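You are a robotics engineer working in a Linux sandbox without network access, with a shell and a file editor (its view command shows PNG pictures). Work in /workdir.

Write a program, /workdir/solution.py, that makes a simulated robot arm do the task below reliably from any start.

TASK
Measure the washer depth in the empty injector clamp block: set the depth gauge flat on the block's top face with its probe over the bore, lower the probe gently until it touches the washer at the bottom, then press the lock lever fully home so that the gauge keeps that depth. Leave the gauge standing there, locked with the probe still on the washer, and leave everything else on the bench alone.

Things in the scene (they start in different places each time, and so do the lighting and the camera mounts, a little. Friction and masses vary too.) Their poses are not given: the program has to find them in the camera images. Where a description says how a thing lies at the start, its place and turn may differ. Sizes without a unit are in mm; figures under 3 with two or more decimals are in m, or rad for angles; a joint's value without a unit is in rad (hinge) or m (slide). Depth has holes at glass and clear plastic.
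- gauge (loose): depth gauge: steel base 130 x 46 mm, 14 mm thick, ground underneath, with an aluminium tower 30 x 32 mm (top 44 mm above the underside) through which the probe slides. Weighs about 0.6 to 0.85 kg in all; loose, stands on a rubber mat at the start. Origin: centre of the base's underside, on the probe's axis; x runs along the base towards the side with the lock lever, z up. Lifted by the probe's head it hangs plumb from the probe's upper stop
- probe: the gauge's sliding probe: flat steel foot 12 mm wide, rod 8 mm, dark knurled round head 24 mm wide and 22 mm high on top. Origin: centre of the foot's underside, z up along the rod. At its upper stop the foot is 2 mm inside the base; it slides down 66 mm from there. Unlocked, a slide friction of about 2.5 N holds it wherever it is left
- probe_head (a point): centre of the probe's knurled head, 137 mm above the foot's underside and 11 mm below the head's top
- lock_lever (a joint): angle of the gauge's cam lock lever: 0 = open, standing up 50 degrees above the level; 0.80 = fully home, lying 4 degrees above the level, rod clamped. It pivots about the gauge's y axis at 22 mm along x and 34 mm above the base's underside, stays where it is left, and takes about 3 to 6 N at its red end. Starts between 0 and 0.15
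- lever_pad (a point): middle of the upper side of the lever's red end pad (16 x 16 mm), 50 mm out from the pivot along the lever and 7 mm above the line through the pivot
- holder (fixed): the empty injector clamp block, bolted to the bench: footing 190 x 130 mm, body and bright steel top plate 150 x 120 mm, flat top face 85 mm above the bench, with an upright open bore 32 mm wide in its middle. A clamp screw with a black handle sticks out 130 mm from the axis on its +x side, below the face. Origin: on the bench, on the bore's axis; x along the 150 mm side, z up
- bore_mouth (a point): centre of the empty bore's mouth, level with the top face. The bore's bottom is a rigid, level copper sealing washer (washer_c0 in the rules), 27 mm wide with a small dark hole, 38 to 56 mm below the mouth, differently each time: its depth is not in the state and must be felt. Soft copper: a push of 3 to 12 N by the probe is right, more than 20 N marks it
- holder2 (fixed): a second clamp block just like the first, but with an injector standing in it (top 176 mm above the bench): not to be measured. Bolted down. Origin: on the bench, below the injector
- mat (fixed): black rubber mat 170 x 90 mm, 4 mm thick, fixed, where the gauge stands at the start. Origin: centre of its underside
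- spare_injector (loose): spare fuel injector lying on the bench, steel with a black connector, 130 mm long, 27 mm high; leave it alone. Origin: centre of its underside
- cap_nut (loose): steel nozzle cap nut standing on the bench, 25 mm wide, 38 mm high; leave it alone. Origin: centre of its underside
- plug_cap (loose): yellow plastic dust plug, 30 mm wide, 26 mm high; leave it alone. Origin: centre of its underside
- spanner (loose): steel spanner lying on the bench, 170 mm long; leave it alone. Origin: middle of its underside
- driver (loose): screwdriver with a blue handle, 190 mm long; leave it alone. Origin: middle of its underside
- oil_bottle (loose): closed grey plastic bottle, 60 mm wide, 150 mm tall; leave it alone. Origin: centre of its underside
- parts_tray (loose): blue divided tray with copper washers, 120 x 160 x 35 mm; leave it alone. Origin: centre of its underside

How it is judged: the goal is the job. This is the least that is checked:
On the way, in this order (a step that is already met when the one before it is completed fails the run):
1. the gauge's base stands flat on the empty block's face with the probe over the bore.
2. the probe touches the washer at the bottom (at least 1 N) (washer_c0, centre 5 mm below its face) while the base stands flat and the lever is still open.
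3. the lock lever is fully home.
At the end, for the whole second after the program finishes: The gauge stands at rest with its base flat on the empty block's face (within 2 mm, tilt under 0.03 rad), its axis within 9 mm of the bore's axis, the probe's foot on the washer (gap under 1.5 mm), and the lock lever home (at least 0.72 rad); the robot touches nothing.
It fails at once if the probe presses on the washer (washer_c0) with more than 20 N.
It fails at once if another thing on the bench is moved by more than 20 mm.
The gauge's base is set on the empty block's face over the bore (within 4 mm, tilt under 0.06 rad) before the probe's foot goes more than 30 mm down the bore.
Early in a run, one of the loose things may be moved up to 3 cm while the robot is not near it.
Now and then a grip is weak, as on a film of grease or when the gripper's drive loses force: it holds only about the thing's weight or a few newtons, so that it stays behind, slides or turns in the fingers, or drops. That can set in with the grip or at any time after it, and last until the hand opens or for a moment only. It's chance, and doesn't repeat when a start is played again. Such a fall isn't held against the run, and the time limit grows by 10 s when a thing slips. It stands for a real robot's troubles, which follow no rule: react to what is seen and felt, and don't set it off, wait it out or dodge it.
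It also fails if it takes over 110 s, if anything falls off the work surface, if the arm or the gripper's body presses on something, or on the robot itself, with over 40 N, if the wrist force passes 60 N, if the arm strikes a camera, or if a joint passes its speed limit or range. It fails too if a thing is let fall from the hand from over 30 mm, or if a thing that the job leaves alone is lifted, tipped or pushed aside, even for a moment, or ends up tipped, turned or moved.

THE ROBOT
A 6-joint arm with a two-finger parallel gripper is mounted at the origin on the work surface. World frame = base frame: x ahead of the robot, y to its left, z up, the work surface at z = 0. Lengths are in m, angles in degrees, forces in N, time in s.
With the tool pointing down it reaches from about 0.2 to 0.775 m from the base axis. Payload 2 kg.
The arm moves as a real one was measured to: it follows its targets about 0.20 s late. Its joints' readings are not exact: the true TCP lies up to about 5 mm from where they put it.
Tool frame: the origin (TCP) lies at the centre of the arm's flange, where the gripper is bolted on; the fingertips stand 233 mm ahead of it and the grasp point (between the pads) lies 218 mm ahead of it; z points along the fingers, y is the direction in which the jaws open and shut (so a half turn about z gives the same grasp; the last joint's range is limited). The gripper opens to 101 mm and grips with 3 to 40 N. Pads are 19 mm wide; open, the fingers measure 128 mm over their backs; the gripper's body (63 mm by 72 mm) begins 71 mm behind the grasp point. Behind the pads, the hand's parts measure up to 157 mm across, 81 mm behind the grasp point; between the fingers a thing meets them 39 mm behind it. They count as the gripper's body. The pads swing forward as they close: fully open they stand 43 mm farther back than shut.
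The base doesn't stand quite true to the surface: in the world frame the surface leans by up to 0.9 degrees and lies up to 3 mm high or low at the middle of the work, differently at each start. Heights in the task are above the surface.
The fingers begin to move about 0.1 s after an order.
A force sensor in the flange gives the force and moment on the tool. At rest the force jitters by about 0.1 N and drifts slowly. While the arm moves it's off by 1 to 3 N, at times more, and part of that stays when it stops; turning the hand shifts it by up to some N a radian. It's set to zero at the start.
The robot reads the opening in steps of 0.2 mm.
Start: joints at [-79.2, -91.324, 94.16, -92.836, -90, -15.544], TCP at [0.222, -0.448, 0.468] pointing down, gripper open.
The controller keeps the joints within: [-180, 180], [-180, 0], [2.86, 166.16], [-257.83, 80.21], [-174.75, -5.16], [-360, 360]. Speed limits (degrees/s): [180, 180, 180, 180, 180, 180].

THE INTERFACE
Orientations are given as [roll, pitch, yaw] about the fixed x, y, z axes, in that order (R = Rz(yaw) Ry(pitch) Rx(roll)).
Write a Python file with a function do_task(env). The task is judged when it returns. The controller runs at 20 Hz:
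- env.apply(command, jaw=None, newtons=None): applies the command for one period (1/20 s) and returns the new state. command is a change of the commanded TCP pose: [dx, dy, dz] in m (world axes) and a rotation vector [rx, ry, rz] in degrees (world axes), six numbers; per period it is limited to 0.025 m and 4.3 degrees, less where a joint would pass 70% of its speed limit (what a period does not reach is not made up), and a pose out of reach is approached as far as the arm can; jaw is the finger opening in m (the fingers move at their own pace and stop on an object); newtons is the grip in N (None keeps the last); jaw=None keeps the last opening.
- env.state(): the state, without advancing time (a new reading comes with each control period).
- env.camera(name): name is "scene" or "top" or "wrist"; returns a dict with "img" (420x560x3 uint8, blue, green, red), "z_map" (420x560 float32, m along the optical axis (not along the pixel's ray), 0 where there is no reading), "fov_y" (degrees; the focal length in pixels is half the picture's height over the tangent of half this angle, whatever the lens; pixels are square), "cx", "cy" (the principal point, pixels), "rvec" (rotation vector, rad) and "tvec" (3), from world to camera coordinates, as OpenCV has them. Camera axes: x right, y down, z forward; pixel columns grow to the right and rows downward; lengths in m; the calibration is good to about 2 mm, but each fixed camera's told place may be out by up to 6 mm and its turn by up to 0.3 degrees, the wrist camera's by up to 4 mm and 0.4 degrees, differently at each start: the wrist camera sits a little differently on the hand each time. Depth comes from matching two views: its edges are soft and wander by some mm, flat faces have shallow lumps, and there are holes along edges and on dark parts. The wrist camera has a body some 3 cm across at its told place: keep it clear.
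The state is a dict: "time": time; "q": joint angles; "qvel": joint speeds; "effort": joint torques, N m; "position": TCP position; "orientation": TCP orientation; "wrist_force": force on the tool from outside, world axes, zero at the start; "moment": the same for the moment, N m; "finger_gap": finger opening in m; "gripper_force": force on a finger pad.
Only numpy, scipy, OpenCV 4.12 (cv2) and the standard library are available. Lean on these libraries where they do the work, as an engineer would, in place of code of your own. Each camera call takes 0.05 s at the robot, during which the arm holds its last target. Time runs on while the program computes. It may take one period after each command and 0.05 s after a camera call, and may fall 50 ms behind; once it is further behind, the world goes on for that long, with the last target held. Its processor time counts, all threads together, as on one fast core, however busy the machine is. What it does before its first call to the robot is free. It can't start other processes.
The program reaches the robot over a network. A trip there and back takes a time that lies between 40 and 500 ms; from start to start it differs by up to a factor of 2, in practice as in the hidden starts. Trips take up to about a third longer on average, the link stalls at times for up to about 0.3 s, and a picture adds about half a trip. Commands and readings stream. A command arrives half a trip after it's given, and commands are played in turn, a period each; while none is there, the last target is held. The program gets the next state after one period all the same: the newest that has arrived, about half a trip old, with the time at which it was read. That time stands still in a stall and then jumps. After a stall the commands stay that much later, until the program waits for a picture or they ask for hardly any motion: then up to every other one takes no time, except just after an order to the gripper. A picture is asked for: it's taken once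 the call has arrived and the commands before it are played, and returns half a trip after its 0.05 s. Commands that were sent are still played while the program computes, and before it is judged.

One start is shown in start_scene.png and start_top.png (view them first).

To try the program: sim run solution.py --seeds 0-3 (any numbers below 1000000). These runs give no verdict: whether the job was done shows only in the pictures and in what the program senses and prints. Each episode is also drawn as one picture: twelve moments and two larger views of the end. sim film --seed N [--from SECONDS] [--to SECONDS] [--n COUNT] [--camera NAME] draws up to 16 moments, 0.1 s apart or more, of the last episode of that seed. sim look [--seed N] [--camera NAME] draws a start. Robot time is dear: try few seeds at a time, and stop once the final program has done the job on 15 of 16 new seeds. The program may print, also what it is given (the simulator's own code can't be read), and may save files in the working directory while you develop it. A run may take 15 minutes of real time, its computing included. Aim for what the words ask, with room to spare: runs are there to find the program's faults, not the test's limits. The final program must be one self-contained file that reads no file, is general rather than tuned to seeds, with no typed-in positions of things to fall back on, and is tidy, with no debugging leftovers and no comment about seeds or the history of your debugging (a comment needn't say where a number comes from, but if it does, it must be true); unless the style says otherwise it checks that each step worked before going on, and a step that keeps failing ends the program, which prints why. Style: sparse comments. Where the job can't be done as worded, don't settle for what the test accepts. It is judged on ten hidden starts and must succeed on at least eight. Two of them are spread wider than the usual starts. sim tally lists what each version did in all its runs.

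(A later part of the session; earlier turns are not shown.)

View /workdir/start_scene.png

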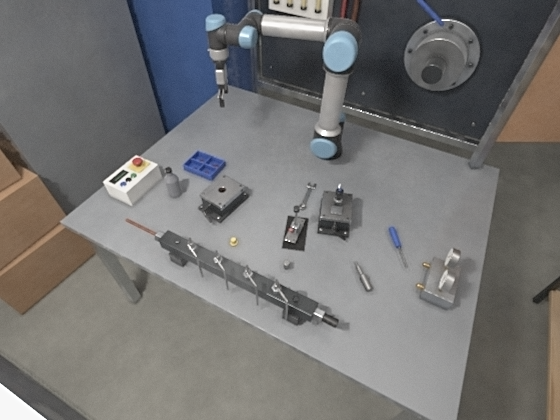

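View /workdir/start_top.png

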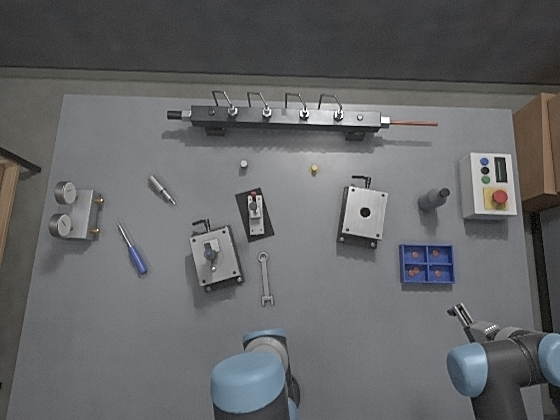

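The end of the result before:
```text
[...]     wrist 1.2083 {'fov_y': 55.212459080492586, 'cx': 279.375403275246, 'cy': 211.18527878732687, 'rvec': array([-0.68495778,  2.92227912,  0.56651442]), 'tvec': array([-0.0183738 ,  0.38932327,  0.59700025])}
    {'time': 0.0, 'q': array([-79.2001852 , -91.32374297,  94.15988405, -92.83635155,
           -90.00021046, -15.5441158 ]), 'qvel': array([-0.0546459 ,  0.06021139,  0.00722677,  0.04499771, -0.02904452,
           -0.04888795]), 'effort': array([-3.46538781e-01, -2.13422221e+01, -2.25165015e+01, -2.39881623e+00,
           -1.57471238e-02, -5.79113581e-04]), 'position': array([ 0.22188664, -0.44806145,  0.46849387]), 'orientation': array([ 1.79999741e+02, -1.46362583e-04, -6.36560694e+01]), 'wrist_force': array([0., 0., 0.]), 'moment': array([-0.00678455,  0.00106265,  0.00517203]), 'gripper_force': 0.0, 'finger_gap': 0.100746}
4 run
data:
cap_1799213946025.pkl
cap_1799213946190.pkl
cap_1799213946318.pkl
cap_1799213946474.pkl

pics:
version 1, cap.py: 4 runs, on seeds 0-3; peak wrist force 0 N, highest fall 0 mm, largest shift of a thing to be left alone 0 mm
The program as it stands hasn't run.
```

```bash
cd /workdir; cat > dev.py <<'E'
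import pickle,glob,numpy as np,cv2
from scipy.spatial.transform import Rotation as Rot
np.set_printoptions(precision=4,suppress=True,linewidth=160)
def cloud(c):
    h,w=c['z_map'].shape; f=h/2/np.tan(np.radians(c['fov_y'])/2)
    v,u=np.mgrid[:h,:w]; z=c['z_map']
    P=np.dstack([(u-c['cx'])/f*z,(v-c['cy'])/f*z,z]); R=cv2.Rodrigues(np.array(c['rvec']))[0]
    return (P-c['tvec'])@R
def hv(c,lo=-0.01,hi=0.16):
    P=cloud(c); im=cv2.applyColorMap(np.clip((P[...,2]-lo)/(hi-lo)*255,0,255).astype('u1'),cv2.COLORMAP_TURBO); im[c['z_map']==0]=0; return im
E
cat > v.py <<'E'
from dev import *
D=[pickle.load(open(f,'rb')) for f in sorted(glob.glob('data/cap*'))]
rows=[np.hstack([d['top']['img'],hv(d['top']),d['wrist']['img']]) for d in D]
cv2.imwrite('a.png',np.vstack(rows))
d=D[0]
for n in('top','scene','wrist'):
    c=d[n];R=cv2.Rodrigues(c['rvec'])[0];print(n,-R.T@c['tvec'])
Rt=Rot.from_euler('xyz',d['s']['orientation'],degrees=True).as_matrix()
print(Rt.T@(-R.T@c['tvec']-d['s']['position']));print(Rt.T@R.T)
cv2.imwrite('b.png',cv2.resize(np.vstack([d['top']['img'][130:320,150:450],hv(d['top'])[130:320,150:450]]),None,fx=4,fy=4,interpolation=cv2.INTER_CUBIC))
E
python3 v.py
```

View /workdir/a.png

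View /workdir/b.png

```text
top [0.2967 0.0109 1.2439]
scene [1.3312 0.3954 1.1713]
wrist [ 0.2433 -0.5315  0.4082]
[0.0842 0.0179 0.0602]
[[ 0.0007 -0.9275 -0.3737]
 [ 1.      0.0006  0.0005]
 [-0.0002 -0.3737  0.9275]]
```

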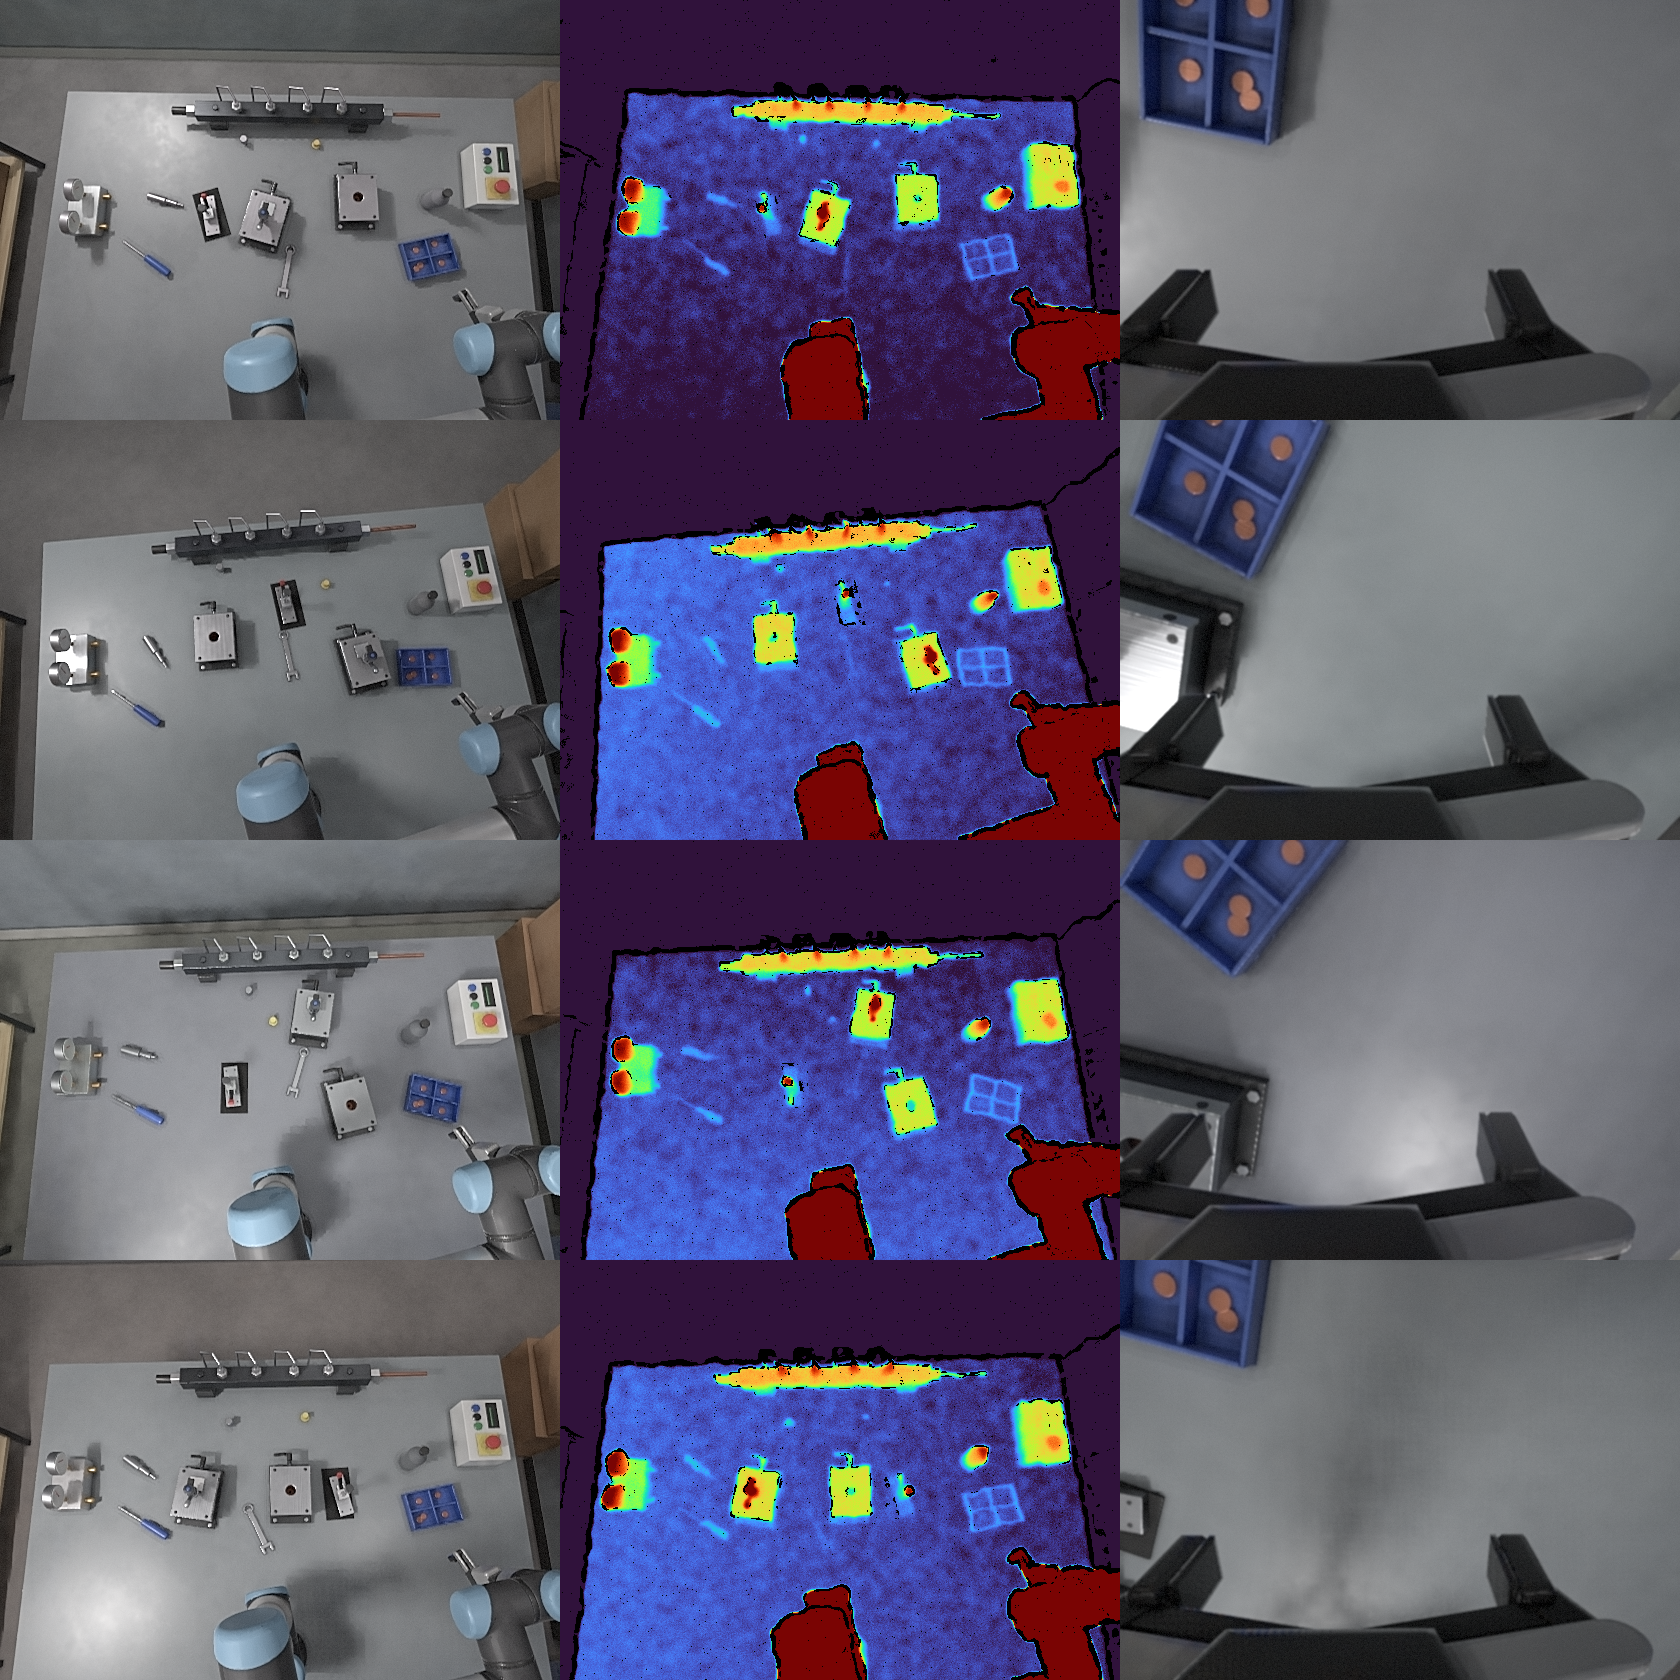

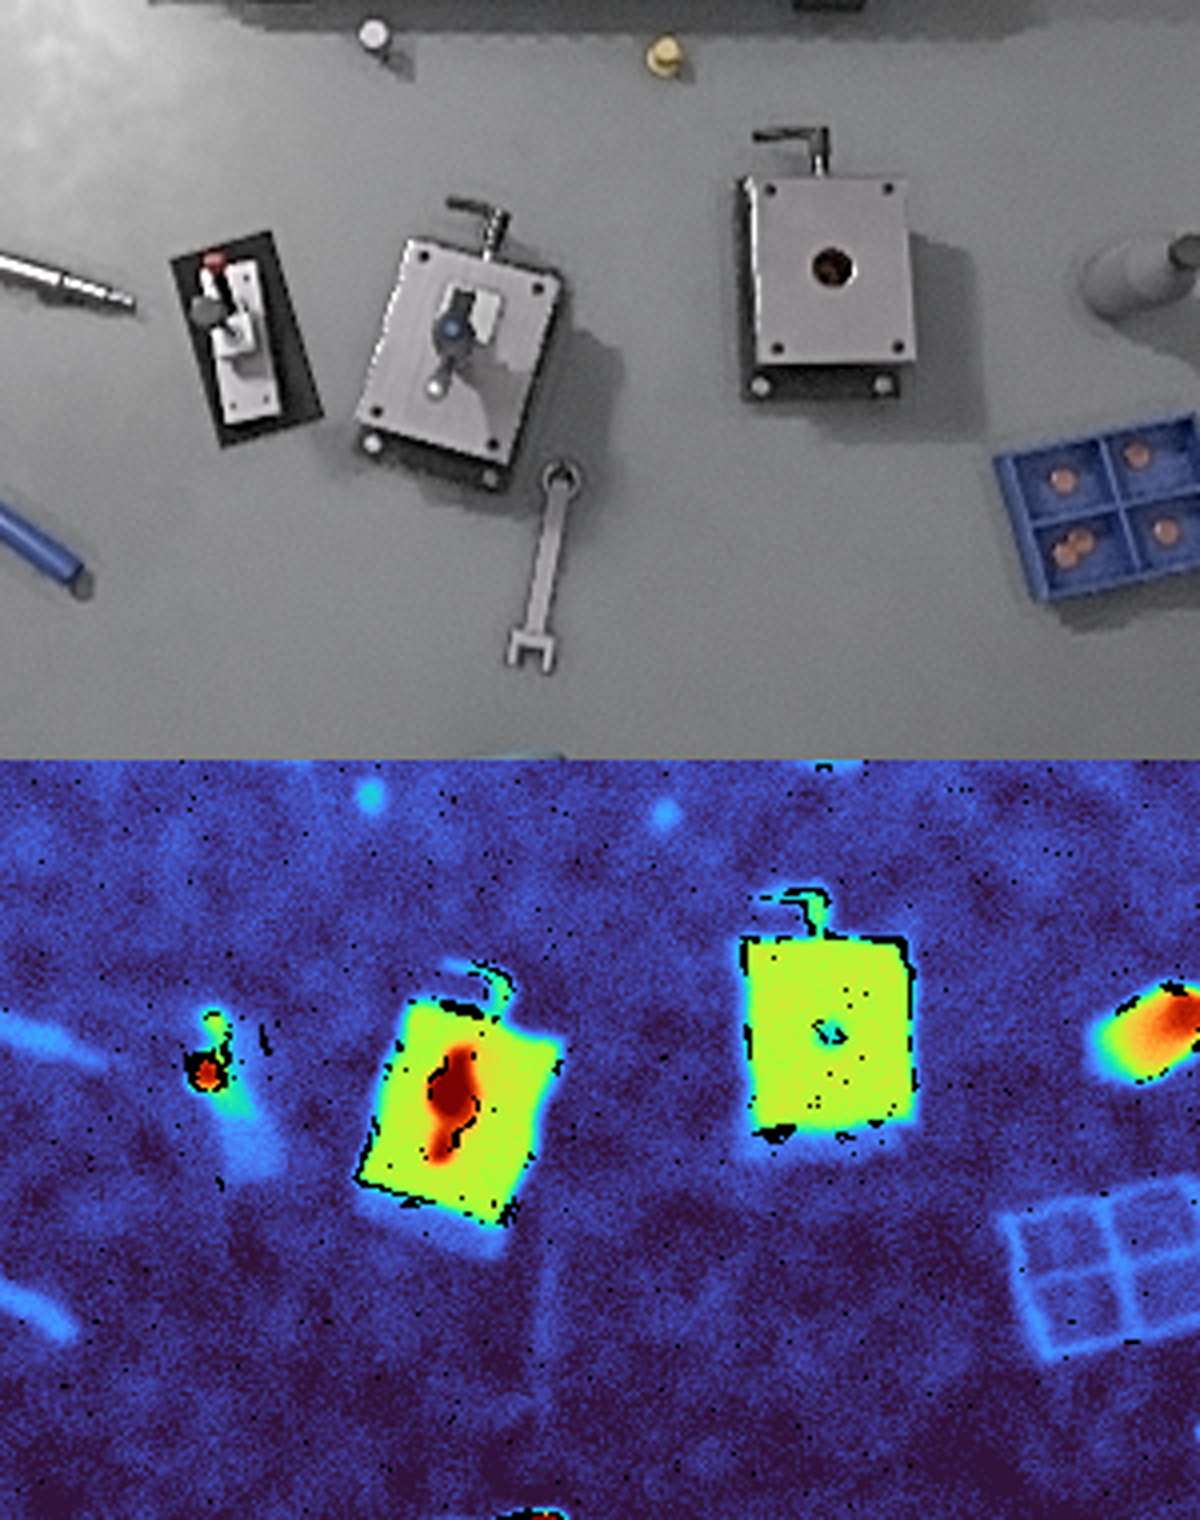

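```bash
cd /workdir; cat > v.py <<'E'
from dev import *
D=[pickle.load(open(f,'rb')) for f in sorted(glob.glob('data/cap*'))]
for d in D:
  for n in ('top','scene'):
    c=d[n];P=cloud(c);ok=c['z_map']>0
    m=ok&(abs(P[...,2])<0.025)&(P[...,0]>0.2)&(P[...,0]<0.8)&(abs(P[...,1])<0.5)
    Q=P[m];A=np.c_[Q[:,:2],np.ones(len(Q))];k=np.ones(len(Q),bool)
    for _ in range(4):
        w=np.linalg.lstsq(A[k],Q[k,2],rcond=None)[0];r=Q[:,2]-A@w;k=abs(r)<2*r[k].std()+0.001
    print(n,'plane',w,r[k].std())
    H=P[...,2]-P[...,:2]@w[:2]-w[2]
    b,g,r=c['img'].astype(float).transpose(2,0,1)
    red=(r-g>25)&(r>1.35*g)
    nn,l,st,ce=cv2.connectedComponentsWithStats(red.astype('u1'))
    for i in range(1,nn):
        mm=(l==i)&ok
        if mm.any() and st[i,4]>3:
            p=np.median(P[mm],0)
            if np.median(H[mm])>0.03 and 0.2<p[0]<0.8 and abs(p[1])<0.6: print('  red',st[i,4],p,np.median(H[mm]).round(3),c['img'][mm].mean(0))
    nn,l,st,ce=cv2.connectedComponentsWithStats((ok&(H>0.115)&(H<0.2)).astype('u1'))
    for i in range(1,nn):
        mm=l==i;p=np.median(P[mm],0)
        if 0.2<p[0]<0.78 and abs(p[1])<0.45 and st[i,4]>2: print('  tall',st[i,4],p,H[mm].max().round(3))
E
python3 v.py
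```

```text
top plane [ 0.0138  0.0015 -0.0099] 0.0030516210891027894
  red 26 [0.5711 0.2638 0.0635] 0.065 [60.0435 59.3913 98.913 ]
  tall 239 [0.4969 0.0683 0.1482] 0.175
  tall 25 [0.5144 0.2516 0.1405] 0.155
scene plane [ 0.0163  0.002  -0.0119] 0.003598762733887113
  tall 248 [0.2007 0.0472 0.1615] 0.199
  tall 106 [0.5125 0.0747 0.1387] 0.166
  tall 20 [0.5176 0.2502 0.1377] 0.153
top plane [0.0051 0.01   0.0021] 0.0029810672421646217
  red 20 [ 0.711  -0.0268  0.0629] 0.057 [ 65.25    64.9167 101.3333]
  tall 31 [ 0.648  -0.0345  0.1466] 0.154
  tall 236 [ 0.4259 -0.2592  0.1516] 0.175
scene plane [ 0.0022  0.0147 -0.0017] 0.0035525310709730896
  tall 310 [0.201  0.0571 0.1674] 0.2
  tall 62 [ 0.4346 -0.2439  0.1412] 0.17
  tall 26 [ 0.6415 -0.03    0.1343] 0.148
top plane [-0.0151  0.004   0.0084] 0.0030159911681840587
  red 22 [0.3925 0.1674 0.0667] 0.064 [ 92.4444  91.9444 145.    ]
  tall 220 [ 0.6597 -0.1016  0.1456] 0.173
  tall 116 [ 0.5955 -0.4294  0.1311] 0.152
  tall 43 [0.4465 0.1663 0.1449] 0.156
scene plane [-0.0105  0.0014  0.0031] 0.003287590047177434
  tall 331 [0.2036 0.0504 0.1689] 0.2
  tall 36 [ 0.6081 -0.4387  0.1201] 0.147
  tall 22 [0.4498 0.1687 0.1335] 0.148
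  tall 135 [ 0.6808 -0.1025  0.1401] 0.173
top plane [-0.0013  0.0092  0.0042] 0.0029166560696283037
  red 33 [ 0.5321 -0.1951  0.0512] 0.049 [ 71.36  70.8  113.08]
  tall 111 [ 0.5795 -0.4308  0.1324] 0.153
  tall 246 [0.4758 0.2498 0.1546] 0.177
  tall 32 [ 0.4697 -0.2051  0.1457] 0.152
scene plane [-0.0035  0.011   0.0069] 0.0036717313850876936
  tall 29 [ 0.5716 -0.4354  0.1265] 0.145
  tall 9 [ 0.4605 -0.2088  0.132 ] 0.145
  tall 120 [0.4748 0.2583 0.1551] 0.169
```

```bash
cd /workdir; cat > base.py <<'E'
import cv2
import numpy as np
from scipy import ndimage
from scipy.spatial.transform import Rotation

DT = 0.05
class Failure(Exception):
    pass

def wrap(a):
    return (a + np.pi) % (2 * np.pi) - np.pi

def heading(yaw):
    return np.array([np.cos(yaw), np.sin(yaw), 0.0])

class View:
    def __init__(self, shot):
        self.img, depth = shot["img"], shot["z_map"]
        self.f = depth.shape[0] / 2 / np.tan(np.radians(shot["fov_y"]) / 2)
        self.c = np.array([shot["cx"], shot["cy"]])
        self.R = cv2.Rodrigues(np.asarray(shot["rvec"], float))[0]
        self.eye = -self.R.T @ np.asarray(shot["tvec"], float)
        v, u = np.indices(depth.shape)
        self.valid = depth > 0
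        self.points = self.eye + self.rays(np.dstack([u, v])) * depth[..., None]
    def rays(self, px):
        xy = (np.asarray(px, float) - self.c) / self.f
        return np.concatenate([xy, np.ones_like(xy[..., :1])], -1) @ self.R
    def project(self, p):
        q = (np.asarray(p) - self.eye) @ self.R.T
        return q[..., :2] / q[..., 2:] * self.f + self.c

def fit_plane(p):
    A = np.c_[p[:, :2], np.ones(len(p))]
    keep = np.ones(len(p), bool)
    for _ in range(4):
        w = np.linalg.lstsq(A[keep], p[keep, 2], rcond=None)[0]
        r = p[:, 2] - A @ w
        keep = abs(r) < 2 * r[keep].std() + 0.0005
    return w

def blobs(mask, least):
    n, lab, st, _ = cv2.connectedComponentsWithStats(mask.astype(np.uint8))
    return [lab == i for i in range(1, n) if st[i, 4] >= least]

def coarse(v):
    P=v.points; r=np.hypot(P[...,0],P[...,1])
    area=v.valid&(r>0.25)&(r<0.8)&(P[...,0]>0.15)
    w=fit_plane(P[area&(abs(P[...,2])<0.025)&(abs(P[...,1])<0.5)][::5])
    H=P[...,2]-P[...,:2]@w[:2]-w[2]
    for m in blobs(area&(abs(H-0.085)<0.014),600):
        (x,y),(a,b),ang=cv2.minAreaRect((P[m][:,:2]*1000).astype(np.float32))
        near=area&(np.hypot(P[...,0]-x/1000,P[...,1]-y/1000)<0.04)
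        if abs(max(a,b)-150)<20 and abs(min(a,b)-120)<20 and (H[near]>0.11).sum()<5:
            block=(np.array([x,y])/1000,np.radians(ang if a>b else ang+90))
    b,g,rr=v.img.astype(float).transpose(2,0,1)
    red=area&(rr-g>25)&(rr>1.35*g)&(H>0.02)
    for m in blobs(area&(H>0.115)&(H<0.2),6):
        p=np.median(P[m],0)
        k=red&(np.hypot(P[...,0]-p[0],P[...,1]-p[1])<0.085)
        if m.sum()<80 and k.sum()>3:
            q=np.median(P[k],0)-p
            gauge=(p[:2],np.arctan2(q[1],q[0]))
    return w,block,gauge

class Arm:
    def __init__(self, env):
        self.env=env; self.s=env.state()
        self.p=np.array(self.s['position']); self.R=Rotation.from_euler('xyz',self.s['orientation'],degrees=True)
    def step(self,p=None,R=None,**kw):
        p=self.p if p is None else p; R=self.R if R is None else R
        self.s=self.env.apply(np.r_[p-self.p,(R*self.R.inv()).as_rotvec(degrees=True)],**kw)
        self.p,self.R=np.array(p),R
    def wait(self,t,**kw):
        for _ in range(int(round(t/DT))): self.step(**kw)
    def move(self,p,R=None,v=0.25):
        R=self.R if R is None else R
        p0,R0=self.p,self.R; rv=(R*R0.inv()).as_rotvec(); d=np.linalg.norm(p-p0)
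        T=max(1.57*d/v,1.57*np.linalg.norm(rv)/1.2,np.sqrt(5*d/0.8),0.2); n=int(np.ceil(T/DT))
        for i in range(1,n+1):
            s=(1-np.cos(np.pi*i/n))/2
            self.step(p0+s*(p-p0),Rotation.from_rotvec(rv*s)*R0)
def down(yaw): return Rotation.from_euler('xyz',[np.pi,0,yaw])
E
cat > hook.py <<'E'

import pickle as _pk, time as _tm
class _Log:
    def __init__(s,env): s.e=env; s.st=[]; s.im=[]; s.cmd=np.array(env.state()['position'])
    def state(s): return s.e.state()
    def apply(s,c,jaw=None,newtons=None):
        r=s.e.apply(c,jaw=jaw,newtons=newtons); s.cmd=s.cmd+np.array(c[:3]); s.st.append(dict(r,cmd=s.cmd,jaw=jaw,newtons=newtons)); return r
    def camera(s,n):
        c=s.e.camera(n); s.im.append(dict(c,name=n,s=s.e.state())); return c
_do=do_task
def do_task(env):
    L=_Log(env)
    try: _do(L)
    finally:
        f='data/run_%d.pkl'%(_tm.time()*10); print(f); _pk.dump(dict(st=L.st,im=L.im),open(f,'wb'))
E
cat > e1.py <<'E'
def do_task(env):
    a=Arm(env); w,(b,by),(g,gy)=coarse(View(env.camera('top'))); print(w,b,by,g,gy)
    by=gy+wrap(2*(by-gy))/2
    a.move(np.r_[b,0.43],down(by)); a.wait(0.6); env.camera('wrist')
    a.move(np.r_[g,0.43],down(gy)); a.wait(0.6); env.camera('wrist')
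    a.wait(0.1,jaw=0.06)
    z=w@np.r_[g,1]
    a.move(np.r_[g,z+0.143+0.215],v=0.1); a.wait(0.6); env.camera('wrist')
    a.wait(1.2,jaw=0,newtons=30); env.camera('wrist')
    a.move(a.p+[0,0,0.03],v=0.05); a.wait(0.6); env.camera('wrist')
    a.move(a.p+[0,0,0.07],v=0.1); a.wait(0.6)
    a.move(np.r_[b,a.p[2]],down(by),v=0.15); a.wait(0.8); env.camera('wrist'); env.camera('top')
E
cat base.py e1.py hook.py > t.py; sim run t.py --seeds 3; ls pics
```

```text
seed 3: ran (24.35 s)
  peaks (forces smoothed over 0.04 s; joint_speed as a share of its limit): {'wrist_N': 18.22, 'joint_speed': 0.15}
  printed:
    [ 0.01381778  0.00120116 -0.00980743] [ 0.57410522 -0.22830713] 0.04461341606144031 [0.51440747 0.25158877] 0.21247522046785586
    data/run_17992140393.pkl
seed 3 drawn, picture: /workdir/pics/film_5_3.png
1 run
film_5_3.png
```

```bash
cd /workdir; cat >> dev.py <<'E'
def last(k=1): return pickle.load(open(sorted(glob.glob('data/run*'))[-k],'rb'))
def trace(d,t0=0,t1=999,n=2):
    for s in d['st'][::n]:
        if t0<=s['time']<=t1: print('%.2f'%s['time'],(s['cmd']*1000).round(1),(s['position']*1000).round(1),s['wrist_force'].round(1),s['moment'].round(2),'%.1f %.1f'%(s['finger_gap']*1000,s['gripper_force']))
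E
python3 -c "
from dev import *
d=last();I=[c for c in d['im'] if c['name']=='wrist']
cv2.imwrite('a.png',np.vstack([np.hstack([I[i]['img'],hv(I[i],-0.01,0.26),I[i+1]['img'],hv(I[i+1],-0.01,0.26)]) for i in (0,2,4)]))
trace(d,9,99,3)"
```

View /workdir/a.png

View /workdir/pics/film_5_3.png

```text
9.02 [514.4 251.6 383.2] [514.4 251.6 424.9] [-1.1 -0.1 -0.5] [ 0.   -0.    0.01] 61.6 0.0
9.14 [514.4 251.6 370.2] [514.5 251.6 418. ] [-1.2 -0.4 -0. ] [-0.    0.01  0.01] 60.0 0.0
9.32 [514.4 251.6 360.6] [514.5 251.6 404.1] [-1.9 -0.8 -0.1] [0.   0.01 0.  ] 60.0 0.0
9.46 [514.4 251.6 355.9] [514.5 251.6 391.1] [-1.8 -0.4  0.2] [-0.    0.02  0.01] 60.0 0.0
9.62 [514.4 251.6 355.6] [514.5 251.6 376.2] [-1.6  0.   0.2] [-0.01 -0.   -0.01] 60.0 0.0
9.76 [514.4 251.6 355.6] [514.5 251.6 366.4] [-1.4  0.1  0.4] [0.   0.01 0.01] 60.0 0.0
9.93 [514.4 251.6 355.6] [514.5 251.6 358.5] [-1.9 -0.6  0.4] [-0.01 -0.   -0.  ] 60.0 0.0
10.07 [514.4 251.6 355.6] [514.4 251.6 356.3] [-1.3  0.5 -0.3] [0.01 0.02 0.  ] 60.0 0.0
10.66 [514.4 251.6 355.6] [514.4 251.6 355.6] [-1.6 -0.2  0.1] [0. 0. 0.] 60.0 0.0
10.83 [514.4 251.6 355.6] [514.4 251.6 355.6] [-1.6  0.1 -0. ] [ 0.    0.01 -0.02] 60.0 0.0
11.03 [514.4 251.6 355.6] [514.4 251.6 355.6] [-1.7  0.  -0. ] [0.   0.01 0.  ] 60.0 0.0
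11.18 [514.4 251.6 355.6] [514.4 251.6 355.6] [-1.4  0.2 -0.3] [0.   0.01 0.01] 48.6 0.0
11.33 [514.4 251.6 355.6] [514.4 251.6 355.6] [-1.5  0.  -0.3] [-0.   -0.   -0.01] 29.5 0.0
11.45 [514.4 251.6 355.6] [514.4 251.5 355.6] [-1.6 -1.4  0.4] [-0.62 -0.04 -0.01] 22.8 27.0
11.62 [514.4 251.6 355.6] [514.4 251.5 355.6] [-1.8 -1.6  0.2] [-0.6  -0.02 -0.01] 22.8 27.0
11.78 [514.4 251.6 355.6] [514.5 251.5 355.6] [-1.5 -1.6  0.4] [-0.6  -0.03 -0.01] 22.8 27.0
12.47 [514.4 251.6 356.4] [514.4 251.5 355.6] [-1.7 -2.   0.4] [-0.6  -0.02 -0.01] 22.8 27.0
12.59 [514.4 251.6 360.4] [514.5 251.5 355.6] [-1.8 -1.6  0. ] [-0.6  -0.04 -0.  ] 22.8 27.0
12.72 [514.4 251.6 366.9] [514.4 251.5 355.6] [-1.6 -1.6 -0. ] [-0.59 -0.05 -0.02] 22.8 27.0
12.90 [514.4 251.6 374.3] [514.5 251.5 356.2] [-0.1 -0.6 -4.5] [-0.4  -0.44  0.  ] 22.8 26.8
13.04 [514.4 251.6 380.8] [514.4 251.6 358.8] [-1.6 -0.1 -7.5] [-0.05  0.11  0.01] 22.8 27.3
13.17 [514.4 251.6 384.8] [514.4 251.6 363.4] [-1.4  0.2 -7.5] [ 0.01 -0.08  0.  ] 22.8 27.3
13.34 [514.4 251.6 385.6] [514.4 251.6 371.1] [-1.6 -0.1 -6.6] [ 0.01 -0.03  0.  ] 22.8 27.3
13.51 [514.4 251.6 385.6] [514.4 251.6 377.2] [-1.1  0.4 -7.7] [-0.01  0.03  0.  ] 22.8 27.3
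13.64 [514.4 251.6 385.6] [514.4 251.6 381.3] [-0.8  0.1 -7.2] [-0.01 -0.01 -0.  ] 22.8 27.3
13.76 [514.4 251.6 385.6] [514.4 251.6 383.6] [-1.9 -0.2 -7. ] [-0.01 -0.   -0.  ] 22.8 27.3
14.45 [514.4 251.6 386. ] [514.4 251.6 384.9] [-1.6  0.3 -7.7] [-0.01 -0.01 -0.  ] 22.8 27.3
14.60 [514.4 251.6 391.2] [514.4 251.6 384.9] [-1.8  0.2 -7.6] [-0.    0.01 -0.01] 22.8 27.3
14.76 [514.4 251.6 401.7] [514.4 251.6 384.9] [-1.5  0.1 -7.7] [ 0.   -0.01  0.  ] 22.8 27.3
14.90 [514.4 251.6 415.6] [514.4 251.6 385.1] [-1.9  0.  -7.9] [-0.  0.  0.] 22.8 27.3
14.93 [514.4 251.6 430.5] [514.4 251.6 385.3] [-1.7  0.1 -7.7] [-0.01  0.   -0.  ] 22.8 27.3
15.17 [514.4 251.6 443.5] [514.4 251.6 392.8] [-1.   0.6 -7. ] [-0.01  0.   -0.  ] 22.8 27.3
15.32 [514.4 251.6 452.4] [514.5 251.6 402.9] [-2.   0.2 -7. ] [-0.02  0.02 -0.  ] 22.8 27.3
15.46 [514.4 251.6 455.6] [514.5 251.6 410.8] [-1.5 -0.  -8.3] [-0.01  0.03 -0.  ] 22.8 27.3
15.61 [514.4 251.6 455.6] [514.5 251.6 423. ] [-1.2  0.4 -7.8] [ 0.01 -0.06  0.  ] 22.8 27.3
15.79 [514.4 251.6 455.6] [514.6 251.6 438.8] [-0.9  0.1 -7.6] [-0.01 -0.02 -0.  ] 22.8 27.3
15.95 [514.4 251.6 455.6] [514.5 251.6 448.9] [-1.2  0.  -7. ] [-0.02  0.03 -0.01] 22.8 27.3
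16.06 [514.4 251.6 455.6] [514.5 251.6 452.6] [-1.8 -0.2 -7.8] [-0.01 -0.02  0.  ] 22.8 27.3
16.20 [514.5 250.6 455.6] [514.5 251.6 454.3] [-1.5 -0.  -7.4] [-0.01  0.01 -0.  ] 22.8 27.3
16.39 [514.9 247.5 455.6] [514.5 251.6 454.8] [-1.6 -0.2 -7.3] [-0.01 -0.   -0.01] 22.8 27.3
16.53 [515.5 242.4 455.6] [514.5 251.6 454.9] [-1.5  0.  -7.4] [-0.   -0.01  0.  ] 22.8 27.3
16.70 [516.4 235.4 455.6] [514.6 250.8 454.9] [-1.6 -0.  -7. ] [ 0.02  0.01 -0.  ] 22.8 27.3
16.81 [517.5 226.4 455.6] [514.8 249.3 454.9] [-1.8  0.3 -7.8] [ 0.03  0.01 -0.01] 22.8 27.3
16.96 [518.9 215.6 455.6] [515.1 246.2 454.9] [-1.4  1.  -6.8] [0.05 0.01 0.02] 22.8 27.3
17.12 [520.4 203.1 455.6] [515.9 240.4 454.9] [-1.2  0.4 -7.4] [ 0.04  0.01 -0.01] 22.8 27.3
17.28 [522.2 189.  455.6] [516.9 232.6 454.9] [-1.1  0.1 -8.2] [0.04 0.01 0.  ] 22.8 27.3
17.45 [524.1 173.3 455.6] [518.2 222.  454.9] [-1.1  0.3 -8. ] [ 0.03 -0.    0.01] 22.8 27.3
17.54 [526.3 156.2 455.6] [519.1 215.2 454.9] [-1.8  0.4 -7.5] [ 0.03 -0.01  0.01] 22.8 27.3
17.73 [528.5 138.  455.6] [521.  199.7 454.9] [-0.3  0.4 -6.6] [ 0.03 -0.    0.  ] 22.8 27.3
17.90 [531.  118.6 455.6] [523.2 182.7 455. ] [-2.3  0.1 -7.6] [ 0.02 -0.01 -0.01] 22.8 27.3
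18.04 [533.5  98.3 455.6] [525.1 167.4 455. ] [-1.6 -0.2 -6.9] [ 0.03  0.   -0.  ] 22.8 27.3
18.18 [536.1  77.3 455.6] [527.1 151.  455. ] [-0.6 -0.4 -7.3] [ 0.01 -0.01  0.  ] 22.8 27.3
18.35 [538.8  55.7 455.6] [529.7 130.3 455. ] [-1.2  1.4 -6.8] [0.02 0.01 0.  ] 22.8 27.3
18.50 [541.5  33.8 455.6] [532.2 110.7 455. ] [-0.3  1.5 -6. ] [ 0.6   0.03 -0.29] 22.8 27.4
18.57 [544.3  11.6 455.6] [533.3 102.  455. ] [-0.5  9.2 -6.4] [ 3.58 -0.   -0.26] 22.8 32.5
18.77 [547.  -10.5 455.6] [536.7  74.8 454.9] [-1.6 14.  -7.6] [ 5.82 -0.08 -0.47] 23.7 50.1
18.96 [549.7 -32.4 455.6] [540.2  47.2 454.7] [-0.8 15.5 -7.6] [ 6.17 -0.05 -0.52] 25.3 51.6
19.10 [552.4 -54.  455.6] [542.9  26.5 454.8] [-0.6 16.2 -7.7] [ 6.31 -0.52 -0.65] 25.9 51.1
19.23 [555.  -75.  455.6] [545.4   6.8 454.9] [ 1.5 13.3 -7.6] [ 5.5  -1.07 -0.62] 26.1 50.3
19.39 [557.6 -95.3 455.6] [548.4 -17.5 455.3] [ 2.5 -2.  -7.6] [-1.09 -1.33 -0.27] 26.1 42.0
19.53 [ 560.  -114.7  455.6] [550.8 -38.3 455.1] [ 0.5  0.9 -6.6] [-0.02 -0.34 -0.06] 26.1 43.3
19.70 [ 562.2 -133.   455.6] [553.7 -62.  454.9] [-1.1  0.6 -7.1] [-0.39  0.36  0.04] 26.1 40.5
19.85 [ 564.4 -150.   455.6] [556.3 -82.7 454.9] [-0.5 -0.1 -7.6] [-0.25  0.03  0.  ] 26.1 39.6
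20.00 [ 566.3 -165.7  455.6] [ 558.8 -102.6  455. ] [-1.1  1.1 -6.4] [-0.29 -0.23 -0.04] 26.1 39.4
20.12 [ 568.1 -179.8  455.6] [ 560.7 -118.4  455. ] [-1.6  0.2 -7.9] [-0.33  0.14  0.02] 26.1 39.5
20.25 [ 569.6 -192.4  455.6] [ 562.5 -133.5  454.9] [-1.4 -0.3 -7.4] [-0.33  0.19  0.01] 26.1 39.5
20.45 [ 571.  -203.2  455.6] [ 565.3 -155.8  455. ] [-1.1 -0.2 -7.1] [-0.31 -0.17 -0.03] 26.1 39.5
20.57 [ 572.1 -212.1  455.6] [ 566.8 -168.5  454.9] [-1.3 -0.2 -7.3] [-0.34  0.06  0.  ] 26.1 39.5
20.74 [ 573.  -219.1  455.6] [ 568.7 -183.7  454.9] [-2.4 -0.4 -7.4] [-0.33  0.11  0.01] 26.1 39.5
20.82 [ 573.6 -224.2  455.6] [ 569.5 -189.9  454.9] [-1.2  0.1 -7.1] [-0.33 -0.02 -0.01] 26.1 39.6
21.04 [ 574.  -227.3  455.6] [ 571.4 -205.5  454.9] [-1.8  0.9 -7.6] [-0.33  0.06 -0.  ] 26.1 39.5
21.20 [ 574.1 -228.3  455.6] [ 572.4 -214.2  454.9] [-0.4  0.7 -7.2] [-0.33  0.07 -0.  ] 26.1 39.5
21.32 [ 574.1 -228.3  455.6] [ 573.1 -219.3  454.9] [-0.9  0.7 -7.5] [-0.33 -0.03 -0.  ] 26.1 39.6
21.51 [ 574.1 -228.3  455.6] [ 573.8 -225.1  454.9] [-1.1  0.7 -6.9] [-0.33  0.06 -0.  ] 26.1 39.6
21.66 [ 574.1 -228.3  455.6] [ 574.  -227.4  454.9] [-1.6  0.2 -7.1] [-0.33  0.05  0.01] 26.1 39.5
21.80 [ 574.1 -228.3  455.6] [ 574.1 -228.1  454.9] [-1.   0.3 -7.1] [-0.3   0.01 -0.  ] 26.1 39.6
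21.95 [ 574.1 -228.3  455.6] [ 574.2 -228.3  454.9] [-1.2  0.6 -6.9] [-0.31  0.05  0.  ] 26.1 39.6
```

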